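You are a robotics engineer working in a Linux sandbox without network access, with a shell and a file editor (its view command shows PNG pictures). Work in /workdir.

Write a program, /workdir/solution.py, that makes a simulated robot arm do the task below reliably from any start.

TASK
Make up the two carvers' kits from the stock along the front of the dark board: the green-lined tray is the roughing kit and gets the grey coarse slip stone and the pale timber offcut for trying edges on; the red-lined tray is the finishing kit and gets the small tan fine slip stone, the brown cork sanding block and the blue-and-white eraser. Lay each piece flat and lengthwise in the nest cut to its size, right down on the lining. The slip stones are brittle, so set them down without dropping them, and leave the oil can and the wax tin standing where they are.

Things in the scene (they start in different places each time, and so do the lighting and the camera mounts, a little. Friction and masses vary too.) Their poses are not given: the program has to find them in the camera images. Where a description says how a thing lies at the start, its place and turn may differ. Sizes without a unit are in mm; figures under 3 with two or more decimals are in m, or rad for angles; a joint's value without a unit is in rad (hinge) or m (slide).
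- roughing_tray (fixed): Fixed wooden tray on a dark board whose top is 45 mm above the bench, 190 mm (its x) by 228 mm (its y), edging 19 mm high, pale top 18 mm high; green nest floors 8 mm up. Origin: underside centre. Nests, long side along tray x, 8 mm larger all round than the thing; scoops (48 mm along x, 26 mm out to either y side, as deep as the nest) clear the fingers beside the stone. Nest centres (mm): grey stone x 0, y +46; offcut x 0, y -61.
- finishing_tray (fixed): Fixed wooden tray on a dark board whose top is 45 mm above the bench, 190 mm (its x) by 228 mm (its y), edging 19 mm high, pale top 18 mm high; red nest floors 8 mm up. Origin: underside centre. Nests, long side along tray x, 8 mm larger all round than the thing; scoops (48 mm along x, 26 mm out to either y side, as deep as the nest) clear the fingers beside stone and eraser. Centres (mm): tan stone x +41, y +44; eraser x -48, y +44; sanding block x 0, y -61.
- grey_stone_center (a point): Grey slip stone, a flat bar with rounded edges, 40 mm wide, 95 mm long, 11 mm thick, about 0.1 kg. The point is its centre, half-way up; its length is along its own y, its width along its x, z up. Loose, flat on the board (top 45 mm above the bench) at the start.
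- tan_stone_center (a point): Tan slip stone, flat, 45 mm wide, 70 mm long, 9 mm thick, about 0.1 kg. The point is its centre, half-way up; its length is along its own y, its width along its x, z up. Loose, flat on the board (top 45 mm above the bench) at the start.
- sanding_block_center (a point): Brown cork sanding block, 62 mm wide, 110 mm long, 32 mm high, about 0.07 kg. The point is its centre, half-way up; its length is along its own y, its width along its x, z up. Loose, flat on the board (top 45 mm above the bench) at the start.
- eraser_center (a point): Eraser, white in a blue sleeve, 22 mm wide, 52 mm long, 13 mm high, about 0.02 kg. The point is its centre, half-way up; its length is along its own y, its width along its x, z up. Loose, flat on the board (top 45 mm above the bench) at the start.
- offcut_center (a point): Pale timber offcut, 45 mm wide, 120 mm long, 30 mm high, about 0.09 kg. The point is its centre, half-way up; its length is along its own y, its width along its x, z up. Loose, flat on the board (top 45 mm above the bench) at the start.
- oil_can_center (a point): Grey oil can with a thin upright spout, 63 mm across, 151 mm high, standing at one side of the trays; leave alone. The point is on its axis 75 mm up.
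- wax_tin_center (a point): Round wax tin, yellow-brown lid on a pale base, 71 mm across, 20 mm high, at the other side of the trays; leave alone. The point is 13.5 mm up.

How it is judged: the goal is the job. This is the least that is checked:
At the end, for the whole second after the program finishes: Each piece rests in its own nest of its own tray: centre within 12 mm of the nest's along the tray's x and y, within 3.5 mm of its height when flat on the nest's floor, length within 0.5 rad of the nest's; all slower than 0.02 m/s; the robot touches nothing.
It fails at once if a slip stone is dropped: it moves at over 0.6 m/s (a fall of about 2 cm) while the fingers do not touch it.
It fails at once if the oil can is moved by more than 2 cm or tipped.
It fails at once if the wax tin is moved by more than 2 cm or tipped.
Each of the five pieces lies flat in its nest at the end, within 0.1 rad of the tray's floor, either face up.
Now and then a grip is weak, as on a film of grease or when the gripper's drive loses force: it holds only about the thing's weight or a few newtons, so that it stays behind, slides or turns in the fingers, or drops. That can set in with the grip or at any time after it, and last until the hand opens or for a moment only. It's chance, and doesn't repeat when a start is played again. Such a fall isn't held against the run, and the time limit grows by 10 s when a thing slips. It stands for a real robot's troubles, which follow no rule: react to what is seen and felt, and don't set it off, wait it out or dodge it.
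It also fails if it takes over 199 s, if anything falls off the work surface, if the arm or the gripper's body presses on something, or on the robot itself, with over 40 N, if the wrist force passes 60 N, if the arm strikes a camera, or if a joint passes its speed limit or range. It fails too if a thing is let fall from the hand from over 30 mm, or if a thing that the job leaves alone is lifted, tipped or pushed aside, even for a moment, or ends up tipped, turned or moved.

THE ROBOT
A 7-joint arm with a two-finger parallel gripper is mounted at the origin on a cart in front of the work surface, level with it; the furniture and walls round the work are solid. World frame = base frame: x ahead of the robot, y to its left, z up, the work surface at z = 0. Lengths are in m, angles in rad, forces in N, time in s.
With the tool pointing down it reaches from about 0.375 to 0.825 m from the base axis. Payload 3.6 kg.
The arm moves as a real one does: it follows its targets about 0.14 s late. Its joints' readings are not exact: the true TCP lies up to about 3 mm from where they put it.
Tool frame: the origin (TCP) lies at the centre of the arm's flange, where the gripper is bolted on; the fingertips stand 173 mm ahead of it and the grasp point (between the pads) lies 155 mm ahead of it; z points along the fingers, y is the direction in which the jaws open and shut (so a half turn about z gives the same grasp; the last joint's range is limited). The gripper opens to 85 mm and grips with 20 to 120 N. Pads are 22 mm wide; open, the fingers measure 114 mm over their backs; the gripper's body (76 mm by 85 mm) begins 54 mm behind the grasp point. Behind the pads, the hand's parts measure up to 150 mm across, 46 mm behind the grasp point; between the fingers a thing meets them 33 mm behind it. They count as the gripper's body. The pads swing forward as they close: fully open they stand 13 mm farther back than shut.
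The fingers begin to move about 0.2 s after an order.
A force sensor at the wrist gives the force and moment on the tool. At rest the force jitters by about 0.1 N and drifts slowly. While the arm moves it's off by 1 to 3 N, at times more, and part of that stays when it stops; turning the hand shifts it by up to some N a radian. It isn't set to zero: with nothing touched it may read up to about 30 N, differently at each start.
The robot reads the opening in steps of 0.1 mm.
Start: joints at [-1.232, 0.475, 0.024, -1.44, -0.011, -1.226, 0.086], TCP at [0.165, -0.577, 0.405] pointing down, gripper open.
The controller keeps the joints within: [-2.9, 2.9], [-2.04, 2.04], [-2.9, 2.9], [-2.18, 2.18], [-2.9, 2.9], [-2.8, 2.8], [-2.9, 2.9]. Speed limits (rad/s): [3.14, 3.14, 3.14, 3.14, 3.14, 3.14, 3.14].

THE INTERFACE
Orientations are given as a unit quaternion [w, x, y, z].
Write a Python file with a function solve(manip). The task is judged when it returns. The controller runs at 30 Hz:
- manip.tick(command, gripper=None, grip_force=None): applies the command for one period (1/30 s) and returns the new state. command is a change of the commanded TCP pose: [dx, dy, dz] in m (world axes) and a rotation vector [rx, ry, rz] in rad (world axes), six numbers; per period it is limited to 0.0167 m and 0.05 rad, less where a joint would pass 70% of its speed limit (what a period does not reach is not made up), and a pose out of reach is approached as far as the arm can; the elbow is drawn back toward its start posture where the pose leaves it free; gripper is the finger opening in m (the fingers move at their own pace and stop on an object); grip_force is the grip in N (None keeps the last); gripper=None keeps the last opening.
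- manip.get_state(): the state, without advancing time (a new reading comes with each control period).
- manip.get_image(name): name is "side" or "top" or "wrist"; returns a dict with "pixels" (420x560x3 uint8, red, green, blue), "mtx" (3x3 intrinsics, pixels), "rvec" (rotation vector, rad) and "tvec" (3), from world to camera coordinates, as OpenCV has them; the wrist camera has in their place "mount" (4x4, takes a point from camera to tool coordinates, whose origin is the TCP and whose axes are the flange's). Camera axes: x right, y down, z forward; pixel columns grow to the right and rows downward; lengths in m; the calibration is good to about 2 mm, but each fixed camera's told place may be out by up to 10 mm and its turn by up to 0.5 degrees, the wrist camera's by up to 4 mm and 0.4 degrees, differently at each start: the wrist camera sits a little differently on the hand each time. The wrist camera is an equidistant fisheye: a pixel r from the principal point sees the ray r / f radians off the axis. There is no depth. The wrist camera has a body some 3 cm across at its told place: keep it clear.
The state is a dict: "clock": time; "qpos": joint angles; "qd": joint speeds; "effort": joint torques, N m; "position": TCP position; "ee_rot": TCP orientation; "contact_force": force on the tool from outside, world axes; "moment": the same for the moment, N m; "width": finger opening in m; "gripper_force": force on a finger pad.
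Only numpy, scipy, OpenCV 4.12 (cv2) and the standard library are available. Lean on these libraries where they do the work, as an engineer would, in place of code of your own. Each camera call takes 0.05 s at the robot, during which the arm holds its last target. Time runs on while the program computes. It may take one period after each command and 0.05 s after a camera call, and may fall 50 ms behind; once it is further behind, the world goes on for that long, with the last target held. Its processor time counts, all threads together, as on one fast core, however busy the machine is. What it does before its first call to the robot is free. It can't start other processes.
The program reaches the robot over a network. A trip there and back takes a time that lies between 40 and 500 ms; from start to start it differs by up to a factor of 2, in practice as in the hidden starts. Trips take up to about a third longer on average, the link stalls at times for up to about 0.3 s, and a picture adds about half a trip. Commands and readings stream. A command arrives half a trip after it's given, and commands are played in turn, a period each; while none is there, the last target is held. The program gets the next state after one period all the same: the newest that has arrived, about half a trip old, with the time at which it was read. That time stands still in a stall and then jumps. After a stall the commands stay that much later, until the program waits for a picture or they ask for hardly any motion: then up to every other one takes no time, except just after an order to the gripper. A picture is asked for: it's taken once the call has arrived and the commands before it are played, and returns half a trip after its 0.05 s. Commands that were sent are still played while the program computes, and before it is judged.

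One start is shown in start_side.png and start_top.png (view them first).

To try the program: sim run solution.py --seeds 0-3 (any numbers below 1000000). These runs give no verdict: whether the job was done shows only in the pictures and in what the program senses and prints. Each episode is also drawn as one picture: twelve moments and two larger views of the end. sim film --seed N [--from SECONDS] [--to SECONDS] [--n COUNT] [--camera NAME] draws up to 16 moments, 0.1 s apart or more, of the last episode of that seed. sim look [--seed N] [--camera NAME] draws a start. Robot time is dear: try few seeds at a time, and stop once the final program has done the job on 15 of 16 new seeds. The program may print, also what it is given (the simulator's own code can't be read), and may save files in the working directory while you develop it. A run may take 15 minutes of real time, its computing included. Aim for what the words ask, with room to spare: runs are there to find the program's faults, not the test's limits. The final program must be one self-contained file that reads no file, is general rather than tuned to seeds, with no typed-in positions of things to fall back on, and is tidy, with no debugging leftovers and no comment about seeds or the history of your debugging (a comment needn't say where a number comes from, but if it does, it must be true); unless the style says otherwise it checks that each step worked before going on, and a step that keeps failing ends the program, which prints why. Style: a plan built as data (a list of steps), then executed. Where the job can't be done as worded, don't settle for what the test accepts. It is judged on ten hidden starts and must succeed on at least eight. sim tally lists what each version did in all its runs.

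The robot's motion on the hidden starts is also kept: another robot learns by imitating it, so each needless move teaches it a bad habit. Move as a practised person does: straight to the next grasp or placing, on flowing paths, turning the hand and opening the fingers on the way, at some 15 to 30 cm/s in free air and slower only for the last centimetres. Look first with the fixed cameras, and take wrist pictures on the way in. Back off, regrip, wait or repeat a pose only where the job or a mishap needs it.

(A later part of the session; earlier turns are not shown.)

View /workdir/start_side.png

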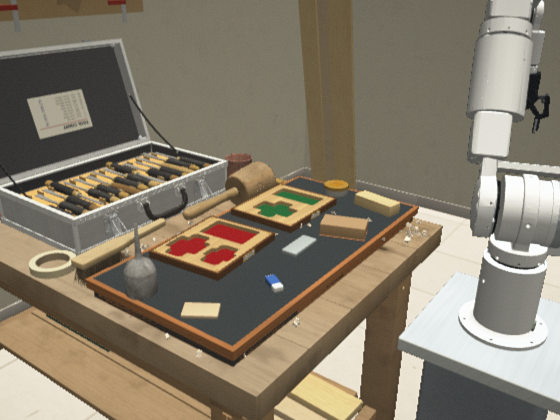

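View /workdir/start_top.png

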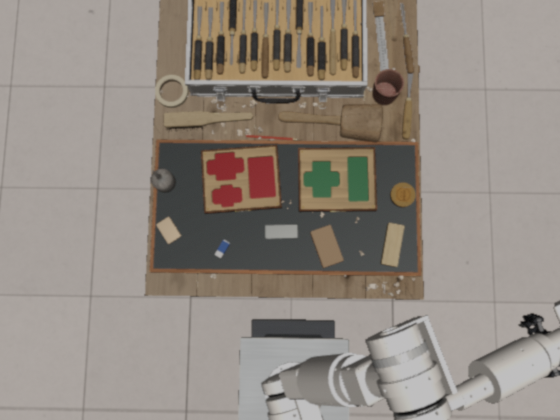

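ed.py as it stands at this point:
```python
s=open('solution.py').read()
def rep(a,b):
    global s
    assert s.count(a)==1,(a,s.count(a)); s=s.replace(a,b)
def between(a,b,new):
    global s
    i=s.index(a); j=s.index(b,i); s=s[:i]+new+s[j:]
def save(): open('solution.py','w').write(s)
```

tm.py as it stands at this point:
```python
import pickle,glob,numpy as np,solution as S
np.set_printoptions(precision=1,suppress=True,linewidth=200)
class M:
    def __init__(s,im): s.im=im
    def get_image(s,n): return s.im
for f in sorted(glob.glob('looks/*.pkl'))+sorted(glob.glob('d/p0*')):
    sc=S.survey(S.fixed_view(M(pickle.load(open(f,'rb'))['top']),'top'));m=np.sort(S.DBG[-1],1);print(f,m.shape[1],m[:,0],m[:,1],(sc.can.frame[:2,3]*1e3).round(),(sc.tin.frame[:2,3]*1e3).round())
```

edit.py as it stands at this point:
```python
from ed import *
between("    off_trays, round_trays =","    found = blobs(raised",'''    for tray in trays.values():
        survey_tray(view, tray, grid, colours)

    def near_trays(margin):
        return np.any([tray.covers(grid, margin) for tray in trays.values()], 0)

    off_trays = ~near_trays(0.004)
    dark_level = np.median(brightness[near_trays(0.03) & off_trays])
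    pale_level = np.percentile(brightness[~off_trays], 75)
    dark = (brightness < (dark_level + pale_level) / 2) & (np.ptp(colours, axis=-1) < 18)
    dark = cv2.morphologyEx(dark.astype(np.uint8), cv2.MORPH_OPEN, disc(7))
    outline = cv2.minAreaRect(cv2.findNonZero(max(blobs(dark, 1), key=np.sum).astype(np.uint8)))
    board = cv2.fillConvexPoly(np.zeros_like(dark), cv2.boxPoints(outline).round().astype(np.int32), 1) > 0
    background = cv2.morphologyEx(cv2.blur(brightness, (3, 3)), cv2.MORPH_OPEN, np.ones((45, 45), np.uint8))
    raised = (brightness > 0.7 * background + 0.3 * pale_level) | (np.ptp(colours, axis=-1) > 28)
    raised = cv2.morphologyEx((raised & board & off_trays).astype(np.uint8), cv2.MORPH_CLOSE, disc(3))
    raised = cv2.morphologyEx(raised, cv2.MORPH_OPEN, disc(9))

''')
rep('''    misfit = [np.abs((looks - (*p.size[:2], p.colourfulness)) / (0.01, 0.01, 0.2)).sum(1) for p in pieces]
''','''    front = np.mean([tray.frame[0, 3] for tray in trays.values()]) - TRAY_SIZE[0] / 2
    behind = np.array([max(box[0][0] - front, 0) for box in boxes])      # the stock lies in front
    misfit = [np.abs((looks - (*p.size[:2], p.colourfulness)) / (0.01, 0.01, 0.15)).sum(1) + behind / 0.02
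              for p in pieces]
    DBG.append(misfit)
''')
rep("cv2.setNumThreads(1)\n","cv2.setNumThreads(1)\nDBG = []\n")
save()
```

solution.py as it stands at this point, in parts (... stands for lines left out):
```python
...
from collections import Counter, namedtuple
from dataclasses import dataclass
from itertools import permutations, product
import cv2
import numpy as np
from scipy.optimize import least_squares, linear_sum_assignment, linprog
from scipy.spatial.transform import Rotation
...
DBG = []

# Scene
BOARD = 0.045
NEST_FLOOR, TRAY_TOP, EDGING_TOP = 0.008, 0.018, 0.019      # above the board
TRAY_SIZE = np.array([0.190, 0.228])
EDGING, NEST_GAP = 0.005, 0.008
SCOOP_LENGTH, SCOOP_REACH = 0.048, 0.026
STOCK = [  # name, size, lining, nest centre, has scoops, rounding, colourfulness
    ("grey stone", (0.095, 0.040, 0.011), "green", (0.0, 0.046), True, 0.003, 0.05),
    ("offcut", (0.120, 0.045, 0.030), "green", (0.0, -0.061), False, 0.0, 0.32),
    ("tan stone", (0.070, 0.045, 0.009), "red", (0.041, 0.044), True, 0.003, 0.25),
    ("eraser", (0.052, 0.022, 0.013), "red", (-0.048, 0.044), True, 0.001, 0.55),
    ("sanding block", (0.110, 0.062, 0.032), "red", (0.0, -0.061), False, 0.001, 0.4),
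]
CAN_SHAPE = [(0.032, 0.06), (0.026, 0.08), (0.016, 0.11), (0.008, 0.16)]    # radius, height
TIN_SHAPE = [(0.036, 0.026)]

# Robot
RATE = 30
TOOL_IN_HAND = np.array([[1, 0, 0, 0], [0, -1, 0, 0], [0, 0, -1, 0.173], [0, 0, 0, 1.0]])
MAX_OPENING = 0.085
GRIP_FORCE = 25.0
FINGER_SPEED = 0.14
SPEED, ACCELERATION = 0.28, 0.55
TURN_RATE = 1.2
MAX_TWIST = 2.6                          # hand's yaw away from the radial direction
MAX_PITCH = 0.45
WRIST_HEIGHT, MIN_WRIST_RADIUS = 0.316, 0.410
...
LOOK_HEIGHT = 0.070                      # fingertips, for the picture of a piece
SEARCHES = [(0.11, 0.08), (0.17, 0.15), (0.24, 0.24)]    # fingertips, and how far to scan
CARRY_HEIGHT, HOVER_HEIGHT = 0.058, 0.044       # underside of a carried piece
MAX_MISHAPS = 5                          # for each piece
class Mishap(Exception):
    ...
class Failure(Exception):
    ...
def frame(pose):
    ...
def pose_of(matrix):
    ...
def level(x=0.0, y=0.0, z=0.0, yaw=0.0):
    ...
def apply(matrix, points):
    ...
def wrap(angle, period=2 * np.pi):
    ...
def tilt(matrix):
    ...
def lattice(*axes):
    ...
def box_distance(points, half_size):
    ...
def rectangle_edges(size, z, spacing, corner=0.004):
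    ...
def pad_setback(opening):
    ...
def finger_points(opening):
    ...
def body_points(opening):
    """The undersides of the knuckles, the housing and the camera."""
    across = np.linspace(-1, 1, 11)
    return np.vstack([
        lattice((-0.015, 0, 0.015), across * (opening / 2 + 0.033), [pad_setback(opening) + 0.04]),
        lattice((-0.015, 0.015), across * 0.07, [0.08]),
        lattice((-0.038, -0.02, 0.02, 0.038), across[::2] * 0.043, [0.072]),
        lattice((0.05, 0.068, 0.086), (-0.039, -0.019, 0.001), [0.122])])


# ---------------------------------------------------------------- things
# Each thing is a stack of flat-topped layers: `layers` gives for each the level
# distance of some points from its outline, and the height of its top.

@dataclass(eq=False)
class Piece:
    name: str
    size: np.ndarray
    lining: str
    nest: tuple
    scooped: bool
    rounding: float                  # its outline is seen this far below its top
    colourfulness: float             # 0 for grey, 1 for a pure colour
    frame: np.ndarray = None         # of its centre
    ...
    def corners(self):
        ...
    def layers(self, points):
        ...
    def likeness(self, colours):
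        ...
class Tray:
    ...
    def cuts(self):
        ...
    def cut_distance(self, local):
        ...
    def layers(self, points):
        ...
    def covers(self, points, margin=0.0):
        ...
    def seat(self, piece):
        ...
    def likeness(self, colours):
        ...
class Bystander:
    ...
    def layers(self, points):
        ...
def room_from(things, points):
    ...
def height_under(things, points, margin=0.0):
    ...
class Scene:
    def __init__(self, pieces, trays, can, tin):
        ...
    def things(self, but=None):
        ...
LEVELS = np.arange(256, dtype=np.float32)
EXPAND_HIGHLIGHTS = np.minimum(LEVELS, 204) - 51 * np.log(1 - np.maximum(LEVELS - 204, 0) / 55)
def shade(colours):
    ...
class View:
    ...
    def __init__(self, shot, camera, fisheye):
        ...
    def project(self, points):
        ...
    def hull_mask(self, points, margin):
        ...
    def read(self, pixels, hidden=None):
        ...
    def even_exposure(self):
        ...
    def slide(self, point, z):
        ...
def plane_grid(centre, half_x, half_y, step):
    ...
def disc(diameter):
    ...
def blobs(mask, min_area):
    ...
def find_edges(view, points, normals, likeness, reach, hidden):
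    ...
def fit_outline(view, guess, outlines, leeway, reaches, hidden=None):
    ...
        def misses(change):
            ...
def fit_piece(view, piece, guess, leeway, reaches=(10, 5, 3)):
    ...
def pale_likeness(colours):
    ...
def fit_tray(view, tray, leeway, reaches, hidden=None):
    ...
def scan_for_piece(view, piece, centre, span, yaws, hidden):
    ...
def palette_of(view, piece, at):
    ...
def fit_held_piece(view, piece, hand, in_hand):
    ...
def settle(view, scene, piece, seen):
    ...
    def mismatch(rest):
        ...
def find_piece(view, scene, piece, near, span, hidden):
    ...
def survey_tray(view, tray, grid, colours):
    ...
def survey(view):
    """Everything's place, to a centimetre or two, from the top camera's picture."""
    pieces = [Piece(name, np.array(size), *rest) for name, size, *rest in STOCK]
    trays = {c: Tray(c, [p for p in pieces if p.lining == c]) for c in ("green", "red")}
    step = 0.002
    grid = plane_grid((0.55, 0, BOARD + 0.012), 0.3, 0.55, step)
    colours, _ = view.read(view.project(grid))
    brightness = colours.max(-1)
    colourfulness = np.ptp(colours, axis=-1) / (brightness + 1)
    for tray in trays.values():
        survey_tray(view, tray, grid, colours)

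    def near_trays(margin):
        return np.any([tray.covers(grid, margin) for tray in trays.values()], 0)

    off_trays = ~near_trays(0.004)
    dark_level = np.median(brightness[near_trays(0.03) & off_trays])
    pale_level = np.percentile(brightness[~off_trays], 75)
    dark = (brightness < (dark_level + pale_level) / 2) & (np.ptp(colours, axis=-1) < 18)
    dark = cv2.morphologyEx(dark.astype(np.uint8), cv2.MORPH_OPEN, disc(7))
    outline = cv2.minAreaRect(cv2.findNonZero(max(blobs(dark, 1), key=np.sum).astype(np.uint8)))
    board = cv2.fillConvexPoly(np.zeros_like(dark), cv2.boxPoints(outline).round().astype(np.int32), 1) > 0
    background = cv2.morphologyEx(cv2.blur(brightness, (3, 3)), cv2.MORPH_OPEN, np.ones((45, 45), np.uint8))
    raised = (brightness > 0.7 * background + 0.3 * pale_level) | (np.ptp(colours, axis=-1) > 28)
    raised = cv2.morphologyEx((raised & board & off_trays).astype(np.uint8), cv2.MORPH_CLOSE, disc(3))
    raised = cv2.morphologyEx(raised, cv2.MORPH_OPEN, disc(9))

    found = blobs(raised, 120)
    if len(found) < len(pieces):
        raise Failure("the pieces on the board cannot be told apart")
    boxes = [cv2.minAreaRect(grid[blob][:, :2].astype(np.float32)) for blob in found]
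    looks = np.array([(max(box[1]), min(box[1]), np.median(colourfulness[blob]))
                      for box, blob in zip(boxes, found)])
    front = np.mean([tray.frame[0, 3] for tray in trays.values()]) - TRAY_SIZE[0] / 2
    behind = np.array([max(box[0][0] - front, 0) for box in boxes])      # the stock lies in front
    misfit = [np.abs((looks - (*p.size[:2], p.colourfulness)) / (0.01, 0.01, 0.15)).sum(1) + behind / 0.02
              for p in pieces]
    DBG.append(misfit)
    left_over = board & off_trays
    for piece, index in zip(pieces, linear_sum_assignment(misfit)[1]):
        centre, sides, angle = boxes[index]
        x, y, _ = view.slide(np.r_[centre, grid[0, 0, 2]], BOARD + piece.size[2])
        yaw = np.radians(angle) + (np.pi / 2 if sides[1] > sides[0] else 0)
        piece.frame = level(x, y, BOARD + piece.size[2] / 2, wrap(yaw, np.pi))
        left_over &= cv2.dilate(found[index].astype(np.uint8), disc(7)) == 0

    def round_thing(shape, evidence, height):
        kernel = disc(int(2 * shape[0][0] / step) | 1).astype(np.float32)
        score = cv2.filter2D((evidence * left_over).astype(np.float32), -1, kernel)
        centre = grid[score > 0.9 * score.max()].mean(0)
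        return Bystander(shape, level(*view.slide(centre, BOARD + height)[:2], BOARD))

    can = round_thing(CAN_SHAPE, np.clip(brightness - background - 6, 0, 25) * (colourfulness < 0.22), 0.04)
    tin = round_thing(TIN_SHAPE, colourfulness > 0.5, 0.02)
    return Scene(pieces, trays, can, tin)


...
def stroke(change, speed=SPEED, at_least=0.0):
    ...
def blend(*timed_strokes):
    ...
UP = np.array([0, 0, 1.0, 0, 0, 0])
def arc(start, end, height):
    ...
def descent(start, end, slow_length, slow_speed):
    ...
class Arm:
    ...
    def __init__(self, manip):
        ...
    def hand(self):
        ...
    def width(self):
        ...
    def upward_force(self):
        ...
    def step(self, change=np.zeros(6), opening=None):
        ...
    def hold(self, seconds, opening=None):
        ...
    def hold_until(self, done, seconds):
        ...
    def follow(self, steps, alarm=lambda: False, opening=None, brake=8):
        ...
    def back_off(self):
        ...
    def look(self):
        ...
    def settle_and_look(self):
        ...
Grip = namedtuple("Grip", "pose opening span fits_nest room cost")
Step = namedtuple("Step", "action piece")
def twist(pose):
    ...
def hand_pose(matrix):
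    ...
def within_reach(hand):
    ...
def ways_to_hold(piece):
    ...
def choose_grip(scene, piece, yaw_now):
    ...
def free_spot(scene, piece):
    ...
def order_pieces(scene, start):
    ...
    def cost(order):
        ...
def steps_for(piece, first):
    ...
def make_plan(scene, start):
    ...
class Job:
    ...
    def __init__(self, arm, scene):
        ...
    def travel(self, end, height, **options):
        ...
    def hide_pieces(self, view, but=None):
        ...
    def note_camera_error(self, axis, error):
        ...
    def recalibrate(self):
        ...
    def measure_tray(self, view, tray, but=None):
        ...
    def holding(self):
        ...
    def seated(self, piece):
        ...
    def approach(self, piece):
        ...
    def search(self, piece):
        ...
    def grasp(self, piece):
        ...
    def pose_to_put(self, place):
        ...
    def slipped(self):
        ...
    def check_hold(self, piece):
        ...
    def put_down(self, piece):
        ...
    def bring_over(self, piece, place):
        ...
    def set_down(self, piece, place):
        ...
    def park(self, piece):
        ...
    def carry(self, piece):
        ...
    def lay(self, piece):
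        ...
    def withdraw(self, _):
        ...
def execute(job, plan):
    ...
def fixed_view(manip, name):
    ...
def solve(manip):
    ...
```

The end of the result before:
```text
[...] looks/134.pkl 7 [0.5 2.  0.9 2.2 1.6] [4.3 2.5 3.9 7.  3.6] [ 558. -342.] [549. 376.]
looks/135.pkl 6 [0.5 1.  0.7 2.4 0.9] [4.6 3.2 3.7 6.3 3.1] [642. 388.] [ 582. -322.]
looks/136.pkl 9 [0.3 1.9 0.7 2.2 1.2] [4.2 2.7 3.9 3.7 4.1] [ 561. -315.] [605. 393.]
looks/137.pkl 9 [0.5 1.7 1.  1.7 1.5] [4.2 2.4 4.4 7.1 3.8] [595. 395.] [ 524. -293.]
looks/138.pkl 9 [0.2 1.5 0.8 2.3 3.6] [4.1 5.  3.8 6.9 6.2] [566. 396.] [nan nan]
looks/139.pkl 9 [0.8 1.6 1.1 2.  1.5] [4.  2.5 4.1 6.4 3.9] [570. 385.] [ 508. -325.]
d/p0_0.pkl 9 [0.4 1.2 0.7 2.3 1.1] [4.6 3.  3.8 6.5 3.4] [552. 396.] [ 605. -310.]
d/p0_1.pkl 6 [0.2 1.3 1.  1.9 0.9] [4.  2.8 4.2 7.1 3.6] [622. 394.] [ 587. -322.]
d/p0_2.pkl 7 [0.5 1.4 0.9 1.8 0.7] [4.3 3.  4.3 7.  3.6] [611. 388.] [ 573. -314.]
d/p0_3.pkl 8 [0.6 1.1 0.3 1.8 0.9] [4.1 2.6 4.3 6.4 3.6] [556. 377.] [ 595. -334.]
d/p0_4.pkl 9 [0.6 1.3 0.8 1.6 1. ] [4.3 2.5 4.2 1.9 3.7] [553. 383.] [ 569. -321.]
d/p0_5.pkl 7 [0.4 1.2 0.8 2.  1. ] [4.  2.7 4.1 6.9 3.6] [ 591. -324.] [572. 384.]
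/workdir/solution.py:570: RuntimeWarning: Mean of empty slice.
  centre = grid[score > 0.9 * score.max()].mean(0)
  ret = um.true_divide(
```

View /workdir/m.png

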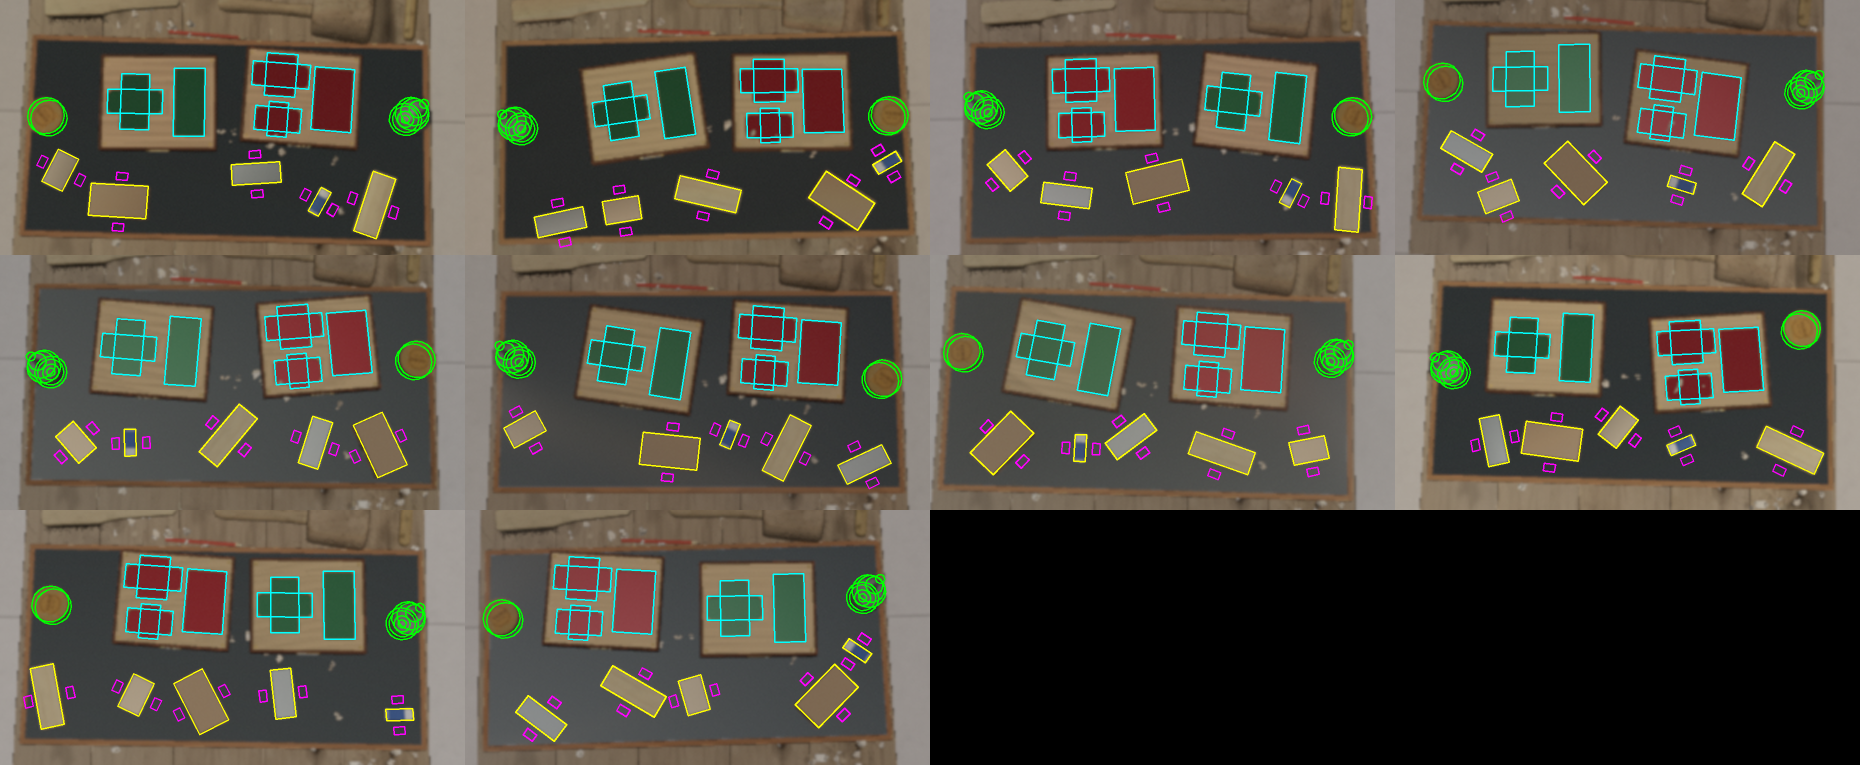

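```bash
cd /workdir; cat > edit.py <<'E'
from ed import *
rep("""    raised = cv2.morphologyEx((raised & board & off_trays).astype(np.uint8), cv2.MORPH_CLOSE, disc(3))
""","""    raised &= board & off_trays & (redness < 0.33)           # the board's rim is redder
    raised = cv2.morphologyEx(raised.astype(np.uint8), cv2.MORPH_CLOSE, disc(3))
""")
rep("""    colourfulness = np.ptp(colours, axis=-1) / (brightness + 1)
""","""    colourfulness = np.ptp(colours, axis=-1) / (brightness + 1)
    redness, blueness, _ = np.moveaxis(shade(colours), -1, 0)
""")
between("    looks = np.array","    front =","""    looks = np.array([(max(box[1]) - BLUR, min(box[1]) - BLUR, np.median(blueness[blob]))
                      for box, blob in zip(boxes, found)])
""")
rep("p.colourfulness)) / (0.01, 0.01, 0.15)","p.blueness)) / (0.01, 0.01, 0.15)")
rep("    colourfulness: float             # 0 for grey, 1 for a pure colour\n","    blueness: float                  # log of blue over green\n")
rep("rounding, colourfulness","rounding, blueness")
rep("0.003, 0.05)","0.003, 0.0)");rep("0.0, 0.32)","0.0, -0.3)");rep("0.003, 0.25)","0.003, -0.2)");rep("0.001, 0.55)","0.001, 0.3)");rep("0.001, 0.4)","0.001, -0.3)")
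rep("CAN_SHAPE =","BLUR = 0.005                             # how much larger things look to the top camera\nCAN_SHAPE =")
rep("score > 0.9 *","score >= 0.9 *")
save()
E
python3 edit.py; for s in $(seq 140 179); do f=$(sim look --seed $s --camera top | awk '{print $2}'); mv $f looks/$s.png; done
python3 - <<'E'
import pickle,cv2,glob
d=pickle.load(open('d/p0_1.pkl','rb'))
for f in glob.glob('looks/*.png'):
    pickle.dump({'top':dict(d['top'],pixels=cv2.imread(f)[...,::-1].copy())},open(f[:-3]+'pkl','wb'))
E
python3 tm.py;  python3 tsurvey.py 'looks/1[4-7]*.pkl' | awk '{print $1,$11,$12,$13,$14,$15,$16,$17,$18}' | head -0
```

View /workdir/m.png

```text
looks/100.pkl 7 [0.7 0.8 0.5 0.8 0.9] [4.1 3.2 4.1 5.7 3.4] [ 541. -302.] [581. 416.]
looks/101.pkl 9 [0.9 0.7 0.6 0.7 1. ] [4.  3.2 4.2 6.8 3.3] [601. 397.] [ 553. -310.]
looks/102.pkl 8 [1.  0.6 1.1 1.  0.7] [4.  2.9 4.3 6.3 3.3] [629. 379.] [ 578. -338.]
looks/103.pkl 11 [1.  0.7 0.9 0.7 1.1] [3.9 3.1 4.4 6.5 3.4] [ 541. -311.] [568. 401.]
looks/104.pkl 6 [0.9 0.9 0.8 0.8 0.9] [3.9 3.1 4.3 6.6 3.5] [ 589. -342.] [621. 379.]
looks/105.pkl 7 [0.8 0.8 0.8 0.8 1.1] [3.9 3.  4.3 6.7 3.5] [ 605. -336.] [607. 378.]
looks/106.pkl 7 [0.4 1.3 0.5 0.4 0.8] [3.9 3.  4.3 6.9 3.4] [ 577. -302.] [626. 410.]
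looks/107.pkl 8 [0.6 0.8 0.8 0.6 0.8] [4.1 3.2 4.1 6.6 3.4] [ 612. -332.] [555. 380.]
looks/108.pkl 7 [1.1 0.7 0.7 0.6 0.7] [4.1 2.8 4.2 6.7 3.4] [598. 377.] [ 560. -340.]
looks/109.pkl 7 [0.5 0.6 0.6 0.6 0.7] [3.9 3.  4.3 6.8 3.2] [575. 358.] [ 548. -333.]
looks/110.pkl 8 [0.8 1.1 0.5 0.7 0.3] [4.2 2.8 4.1 7.  3.1] [ 546. -314.] [571. 391.]
looks/111.pkl 7 [0.8 0.9 0.1 0.8 0.8] [4.3 3.1 4.  7.4 3. ] [548. 376.] [ 549. -347.]
looks/112.pkl 7 [0.6 1.6 0.5 1.  0.8] [4.  3.3 4.2 6.9 3.7] [580. 373.] [ 547. -343.]
looks/113.pkl 7 [0.6 0.6 0.7 0.8 1.1] [3.9 3.2 4.3 6.7 3.3] [ 598. -318.] [640. 389.]
looks/114.pkl 11 [0.7 0.8 0.6 0.9 0.8] [4.  3.3 4.2 4.7 3.5] [572. 387.] [ 570. -332.]
looks/115.pkl 7 [0.6 0.8 0.6 0.5 0.9] [3.9 3.2 4.3 6.8 3.4] [591. 381.] [ 533. -333.]
looks/116.pkl 7 [0.6 0.9 0.5 0.7 0.8] [4.  3.3 4.2 6.9 3.5] [ 572. -306.] [610. 419.]
looks/117.pkl 8 [0.7 0.8 0.7 0.6 0.5] [4.  2.9 4.1 6.8 3.2] [570. 371.] [ 632. -317.]
looks/118.pkl 7 [0.5 0.9 0.8 0.6 0.6] [4.1 3.2 4.1 6.3 3.4] [ 557. -308.] [613. 383.]
looks/119.pkl 7 [0.9 0.7 1.  0.4 1. ] [3.9 3.  4.3 6.5 3.4] [ 610. -302.] [587. 409.]
looks/120.pkl 7 [0.9 0.7 0.7 0.8 0.7] [3.9 3.3 4.3 5.5 3.4] [ 561. -303.] [633. 413.]
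looks/121.pkl 7 [1.  0.5 1.  0.8 0.8] [3.9 3.2 4.2 6.5 3.2] [575. 409.] [ 579. -273.]
looks/122.pkl 8 [0.5 1.  0.5 0.9 0.9] [4.  3.1 4.2 6.9 3.6] [ 582. -310.] [601. 413.]
looks/123.pkl 6 [0.7 1.  0.8 0.6 0.7] [4.1 2.7 4.2 6.6 3.2] [649. 395.] [ 567. -318.]
looks/124.pkl 10 [1.1 0.7 0.6 0.7 0.6] [4.1 3.3 4.  6.8 3.3] [590. 371.] [ 589. -342.]
looks/125.pkl 8 [0.7 1.  0.3 0.8 1. ] [4.2 3.1 3.9 6.5 3.5] [631. 374.] [ 602. -349.]
looks/126.pkl 7 [0.6 1.1 0.7 0.3 0.7] [4.5 3.  4.3 7.4 3.5] [ 613. -306.] [593. 411.]
looks/127.pkl 7 [0.6 0.8 0.8 0.6 0.8] [3.9 3.  4.3 6.2 3.4] [ 567. -336.] [583. 385.]
looks/128.pkl 7 [0.4 1.1 0.6 0.5 0.6] [3.9 3.  4.3 6.9 3.5] [622. 399.] [ 577. -316.]
looks/129.pkl 7 [0.6 0.8 0.6 0.4 0.5] [4.1 3.1 4.2 6.8 3.4] [589. 398.] [ 555. -305.]
looks/130.pkl 7 [0.3 0.7 0.6 0.8 1. ] [3.7 3.1 4.2 6.9 3.3] [ 612. -300.] [637. 412.]
looks/131.pkl 9 [0.9 0.8 0.6 0.6 1. ] [4.2 3.1 4.1 5.7 3.5] [ 610. -337.] [623. 375.]
looks/132.pkl 7 [1.1 0.6 0.3 0.5 0.4] [4.3 2.9 3.9 7.1 3.3] [ 564. -307.] [615. 405.]
looks/133.pkl 7 [0.8 1.2 0.5 0.7 0.6] [4.  3.1 4.1 6.9 3.7] [612. 382.] [ 560. -321.]
looks/134.pkl 7 [0.8 1.2 0.3 0.4 0.8] [4.1 3.1 4.1 6.5 3.3] [ 558. -342.] [549. 376.]
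looks/135.pkl 6 [1.3 0.3 0.6 1.2 0.2] [4.3 2.8 3.8 6.9 2.8] [642. 388.] [ 582. -322.]
looks/136.pkl 9 [1.1 1.2 0.8 0.7 0.6] [4.1 3.  4.  5.5 3.8] [ 561. -315.] [605. 393.]
looks/137.pkl 9 [0.8 0.9 0.4 0.7 0.8] [4.  2.9 4.2 7.1 3.5] [595. 395.] [ 524. -293.]
looks/138.pkl 9 [1.2 0.8 0.8 1.  3.4] [4.  5.9 4.2 6.7 6.6] [566. 396.] [549.   0.]
looks/139.pkl 9 [0.6 0.9 0.6 0.7 0.8] [3.9 3.  4.2 6.8 3.6] [570. 385.] [ 508. -325.]
looks/140.pkl 7 [0.6 0.9 0.6 0.4 0.6] [4.  2.9 4.3 6.8 3.5] [ 552. -306.] [632. 415.]
looks/141.pkl 7 [1.3 0.8 0.2 0.9 0.5] [4.2 2.4 4.7 7.4 3. ] [ 532. -300.] [611. 412.]
looks/142.pkl 7 [0.5 1.1 0.3 0.7 0.7] [4.  3.1 4.1 7.2 3.5] [ 592. -309.] [615. 413.]
looks/143.pkl 7 [1.2 0.8 0.9 0.9 0.6] [4.1 2.9 4.  6.6 2.9] [ 571. -320.] [616. 384.]
looks/144.pkl 12 [1.  0.8 0.7 0.8 0.9] [4.1 3.4 4.1 5.3 3.5] [ 584. -311.] [612. 410.]
looks/145.pkl 7 [0.7 0.7 0.2 0.6 0.7] [4.1 3.  3.9 7.2 3.3] [ 616. -314.] [626. 402.]
looks/146.pkl 9 [1.2 0.5 1.2 0.9 0.8] [4.  3.  4.2 6.3 3.2] [587. 389.] [ 600. -317.]
looks/147.pkl 7 [1.2 0.8 0.4 0.4 0.7] [4.  3.  4.1 6.7 3.4] [563. 409.] [ 536. -301.]
looks/148.pkl 7 [0.7 0.9 0.6 0.5 0.8] [4.1 3.2 4.  6.8 3.5] [637. 369.] [ 585. -342.]
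looks/149.pkl 9 [1.  0.7 0.7 0.8 0.8] [4.  3.  3.9 6.7 3.3] [583. 397.] [ 543. -319.]
looks/150.pkl 7 [0.4 0.8 0.6 0.3 0.8] [3.8 3.1 4.3 6.8 3.4] [ 590. -331.] [559. 384.]
looks/151.pkl 7 [0.7 1.  0.9 0.8 0.5] [4.  3.2 4.2 6.5 3.2] [577. 381.] [ 625. -340.]
looks/152.pkl 9 [0.7 1.  0.3 0.3 0.7] [4.1 3.2 4.1 4.9 3.5] [613. 396.] [ 551. -326.]
looks/153.pkl 7 [0.8 0.9 0.7 0.5 0.7] [4.1 3.  4.1 6.4 3.3] [ 544. -313.] [620. 402.]
looks/154.pkl 7 [0.4 1.2 0.6 0.7 1.5] [4.1 3.9 4.3 6.8 3.2] [ 554. -312.] [572. 400.]
looks/155.pkl 11 [0.5 0.9 0.8 0.7 0.9] [4.1 3.1 4.2 6.6 3.5] [591. 406.] [ 552. -317.]
looks/156.pkl 7 [1.  0.6 0.6 1.  1. ] [4.2 3.5 4.  6.8 3.1] [ 568. -319.] [548. 370.]
looks/157.pkl 7 [0.5 0.9 1.  0.6 0.6] [3.7 3.2 4.4 6.5 3.2] [604. 410.] [ 561. -307.]
looks/158.pkl 9 [0.8 0.9 0.9 0.8 0.8] [4.1 3.2 4.2 6.6 3.6] [630. 400.] [ 537. -312.]
looks/159.pkl 7 [1.1 0.8 0.4 0.6 1. ] [4.2 3.1 4.  7.  3.5] [ 570. -335.] [560. 374.]
looks/160.pkl 11 [0.4 0.6 0.7 0.8 1. ] [3.8 3.  3.7 5.9 3.3] [601. 387.] [ 580. -324.]
looks/161.pkl 7 [0.9 1.  1.  0.5 0.7] [3.8 3.4 4.3 6.4 3.2] [ 573. -302.] [568. 415.]
looks/162.pkl 7 [0.8 0.7 0.9 0.8 0.5] [4.  3.2 4.1 6.5 3.1] [ 594. -328.] [585. 377.]
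looks/163.pkl 7 [0.8 0.8 0.7 0.4 0.4] [4.  3.  4.3 6.7 3.3] [ 557. -329.] [565. 386.]
looks/164.pkl 7 [0.7 1.1 0.3 0.5 0.6] [4.  3.2 4.  7.1 3.4] [583. 399.] [ 535. -317.]
looks/165.pkl 7 [0.7 2.1 0.7 0.7 0.7] [3.9 3.3 4.1 6.5 4.2] [ 579. -313.] [585. 400.]
looks/166.pkl 7 [0.8 1.  0.7 0.4 0.8] [4.  3.1 4.2 6.2 3.6] [ 555. -312.] [641. 401.]
looks/167.pkl 7 [0.6 0.8 0.6 0.3 0.8] [4.  3.1 4.2 6.8 3.3] [583. 391.] [ 526. -321.]
looks/168.pkl 6 [0.8 1.4 0.5 0.6 0.8] [3.9 2.8 4.2 6.9 3.7] [ 575. -324.] [589. 403.]
looks/169.pkl 10 [0.9 1.1 0.2 0.5 0.7] [4.1 3.3 4.1 6.6 3.7] [ 574. -336.] [639. 392.]
looks/170.pkl 10 [0.7 1.1 0.9 0.4 0.6] [3.7 3.1 4.3 6.6 3.4] [613. 400.] [ 611. -323.]
looks/171.pkl 9 [0.4 1.  0.5 0.6 0.6] [4.1 3.1 4.2 6.9 3.5] [599. 396.] [ 627. -291.]
looks/172.pkl 7 [0.5 1.  0.3 0.9 0.7] [4.1 3.1 4.1 7.1 3.5] [600. 412.] [ 620. -301.]
looks/173.pkl 7 [1.2 0.8 0.7 1.1 0.9] [4.1 3.  3.9 6.7 3.4] [595. 387.] [ 526. -322.]
looks/174.pkl 7 [1.1 0.9 0.5 0.8 1.6] [4.2 2.1 3.9 6.9 3.2] [559. 394.] [ 544. -322.]
looks/175.pkl 7 [0.2 1.1 0.6 0.4 0.8] [3.8 3.1 4.4 6.8 3.4] [578. 382.] [ 583. -338.]
looks/176.pkl 7 [0.8 0.7 0.3 0.7 1.1] [4.1 3.1 4.1 7.2 3.4] [606. 372.] [ 598. -339.]
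looks/177.pkl 8 [1.  0.8 0.5 0.7 0.6] [4.1 3.2 3.9 6.9 3.2] [626. 391.] [ 544. -308.]
looks/178.pkl 7 [0.7 0.6 0.7 0.5 0.6] [4.  3.1 4.3 6.7 3.3] [600. 408.] [ 607. -307.]
looks/179.pkl 7 [1.4 0.5 0.6 0.9 0.3] [4.3 2.8 3.9 6.8 3.1] [597. 395.] [ 567. -309.]
d/p0_0.pkl 9 [1.2 0.3 0.5 0.9 0.2] [4.4 2.8 3.8 6.3 3. ] [552. 396.] [ 605. -310.]
d/p0_1.pkl 6 [1.3 0.6 0.5 0.7 0.8] [3.8 3.  4.1 7.  3.3] [622. 394.] [ 587. -322.]
d/p0_2.pkl 7 [0.8 0.6 0.5 0.7 1.3] [4.1 3.4 4.1 6.9 3.3] [611. 388.] [ 573. -314.]
d/p0_3.pkl 8 [1.4 0.6 1.3 0.8 0.8] [3.9 2.9 4.3 6.1 3.3] [556. 377.] [ 595. -334.]
d/p0_4.pkl 9 [0.9 0.8 0.4 0.8 1.1] [4.2 3.  3.9 5.4 3.4] [553. 383.] [ 569. -321.]
d/p0_5.pkl 7 [0.8 0.8 0.9 0.8 1.1] [3.9 3.2 4.2 6.5 3.3] [ 591. -324.] [572. 384.]
```

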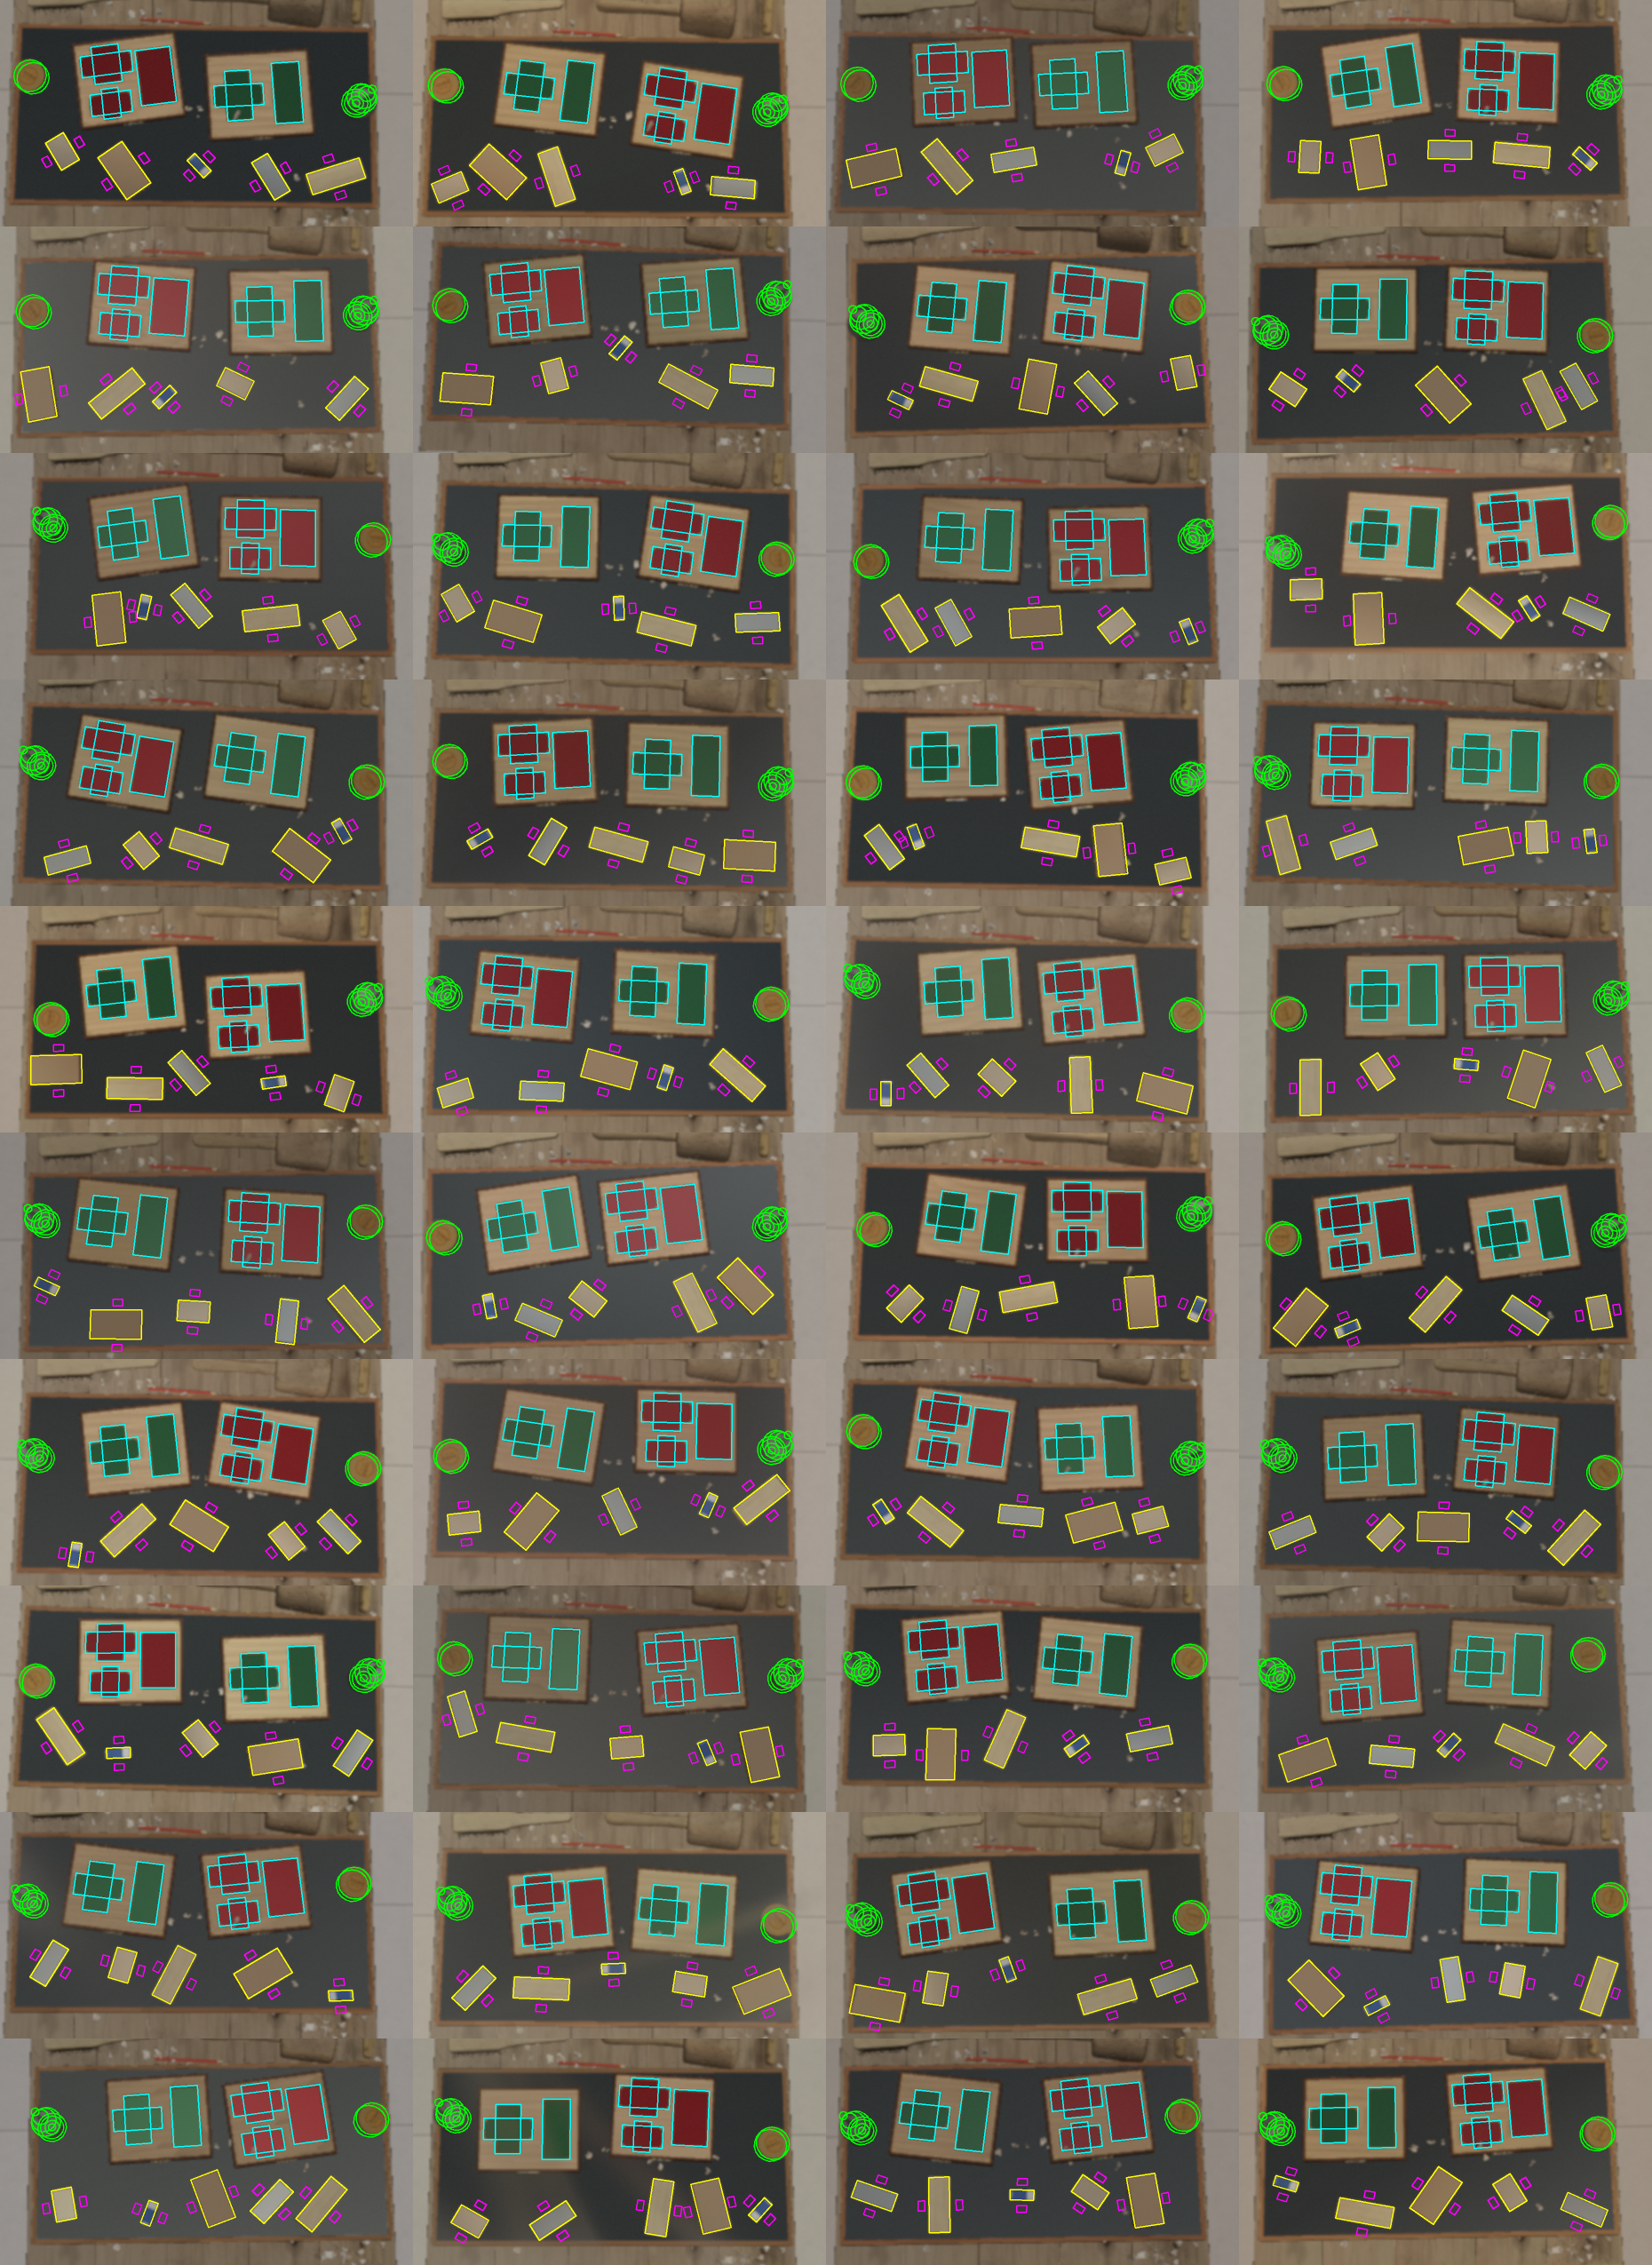

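```bash
cd /workdir; python3 - <<'E'
import pickle,cv2,numpy as np
src=open('solution.py').read().replace("    found = blobs(raised, 120)","    DBG.append((colours,dark,board,raised))\n    found = blobs(raised, 120)")
import types,sys;S=types.ModuleType('S');sys.modules['S']=S;exec(src,S.__dict__)
class M:
    def __init__(s,im): s.im=im
    def get_image(s,n): return s.im
o=[]
for n in(138,165,173):
    S.survey(S.fixed_view(M(pickle.load(open(f'looks/{n}.pkl','rb'))['top']),'top'));c,d,b,r=S.DBG[-2]
    o+=[c[...,::-1].clip(0,255).astype('u1'),np.dstack([d*255,b*100,r*255]).astype('u1')]
cv2.imwrite('m.png',np.hstack(o))
E
```

View /workdir/m.png

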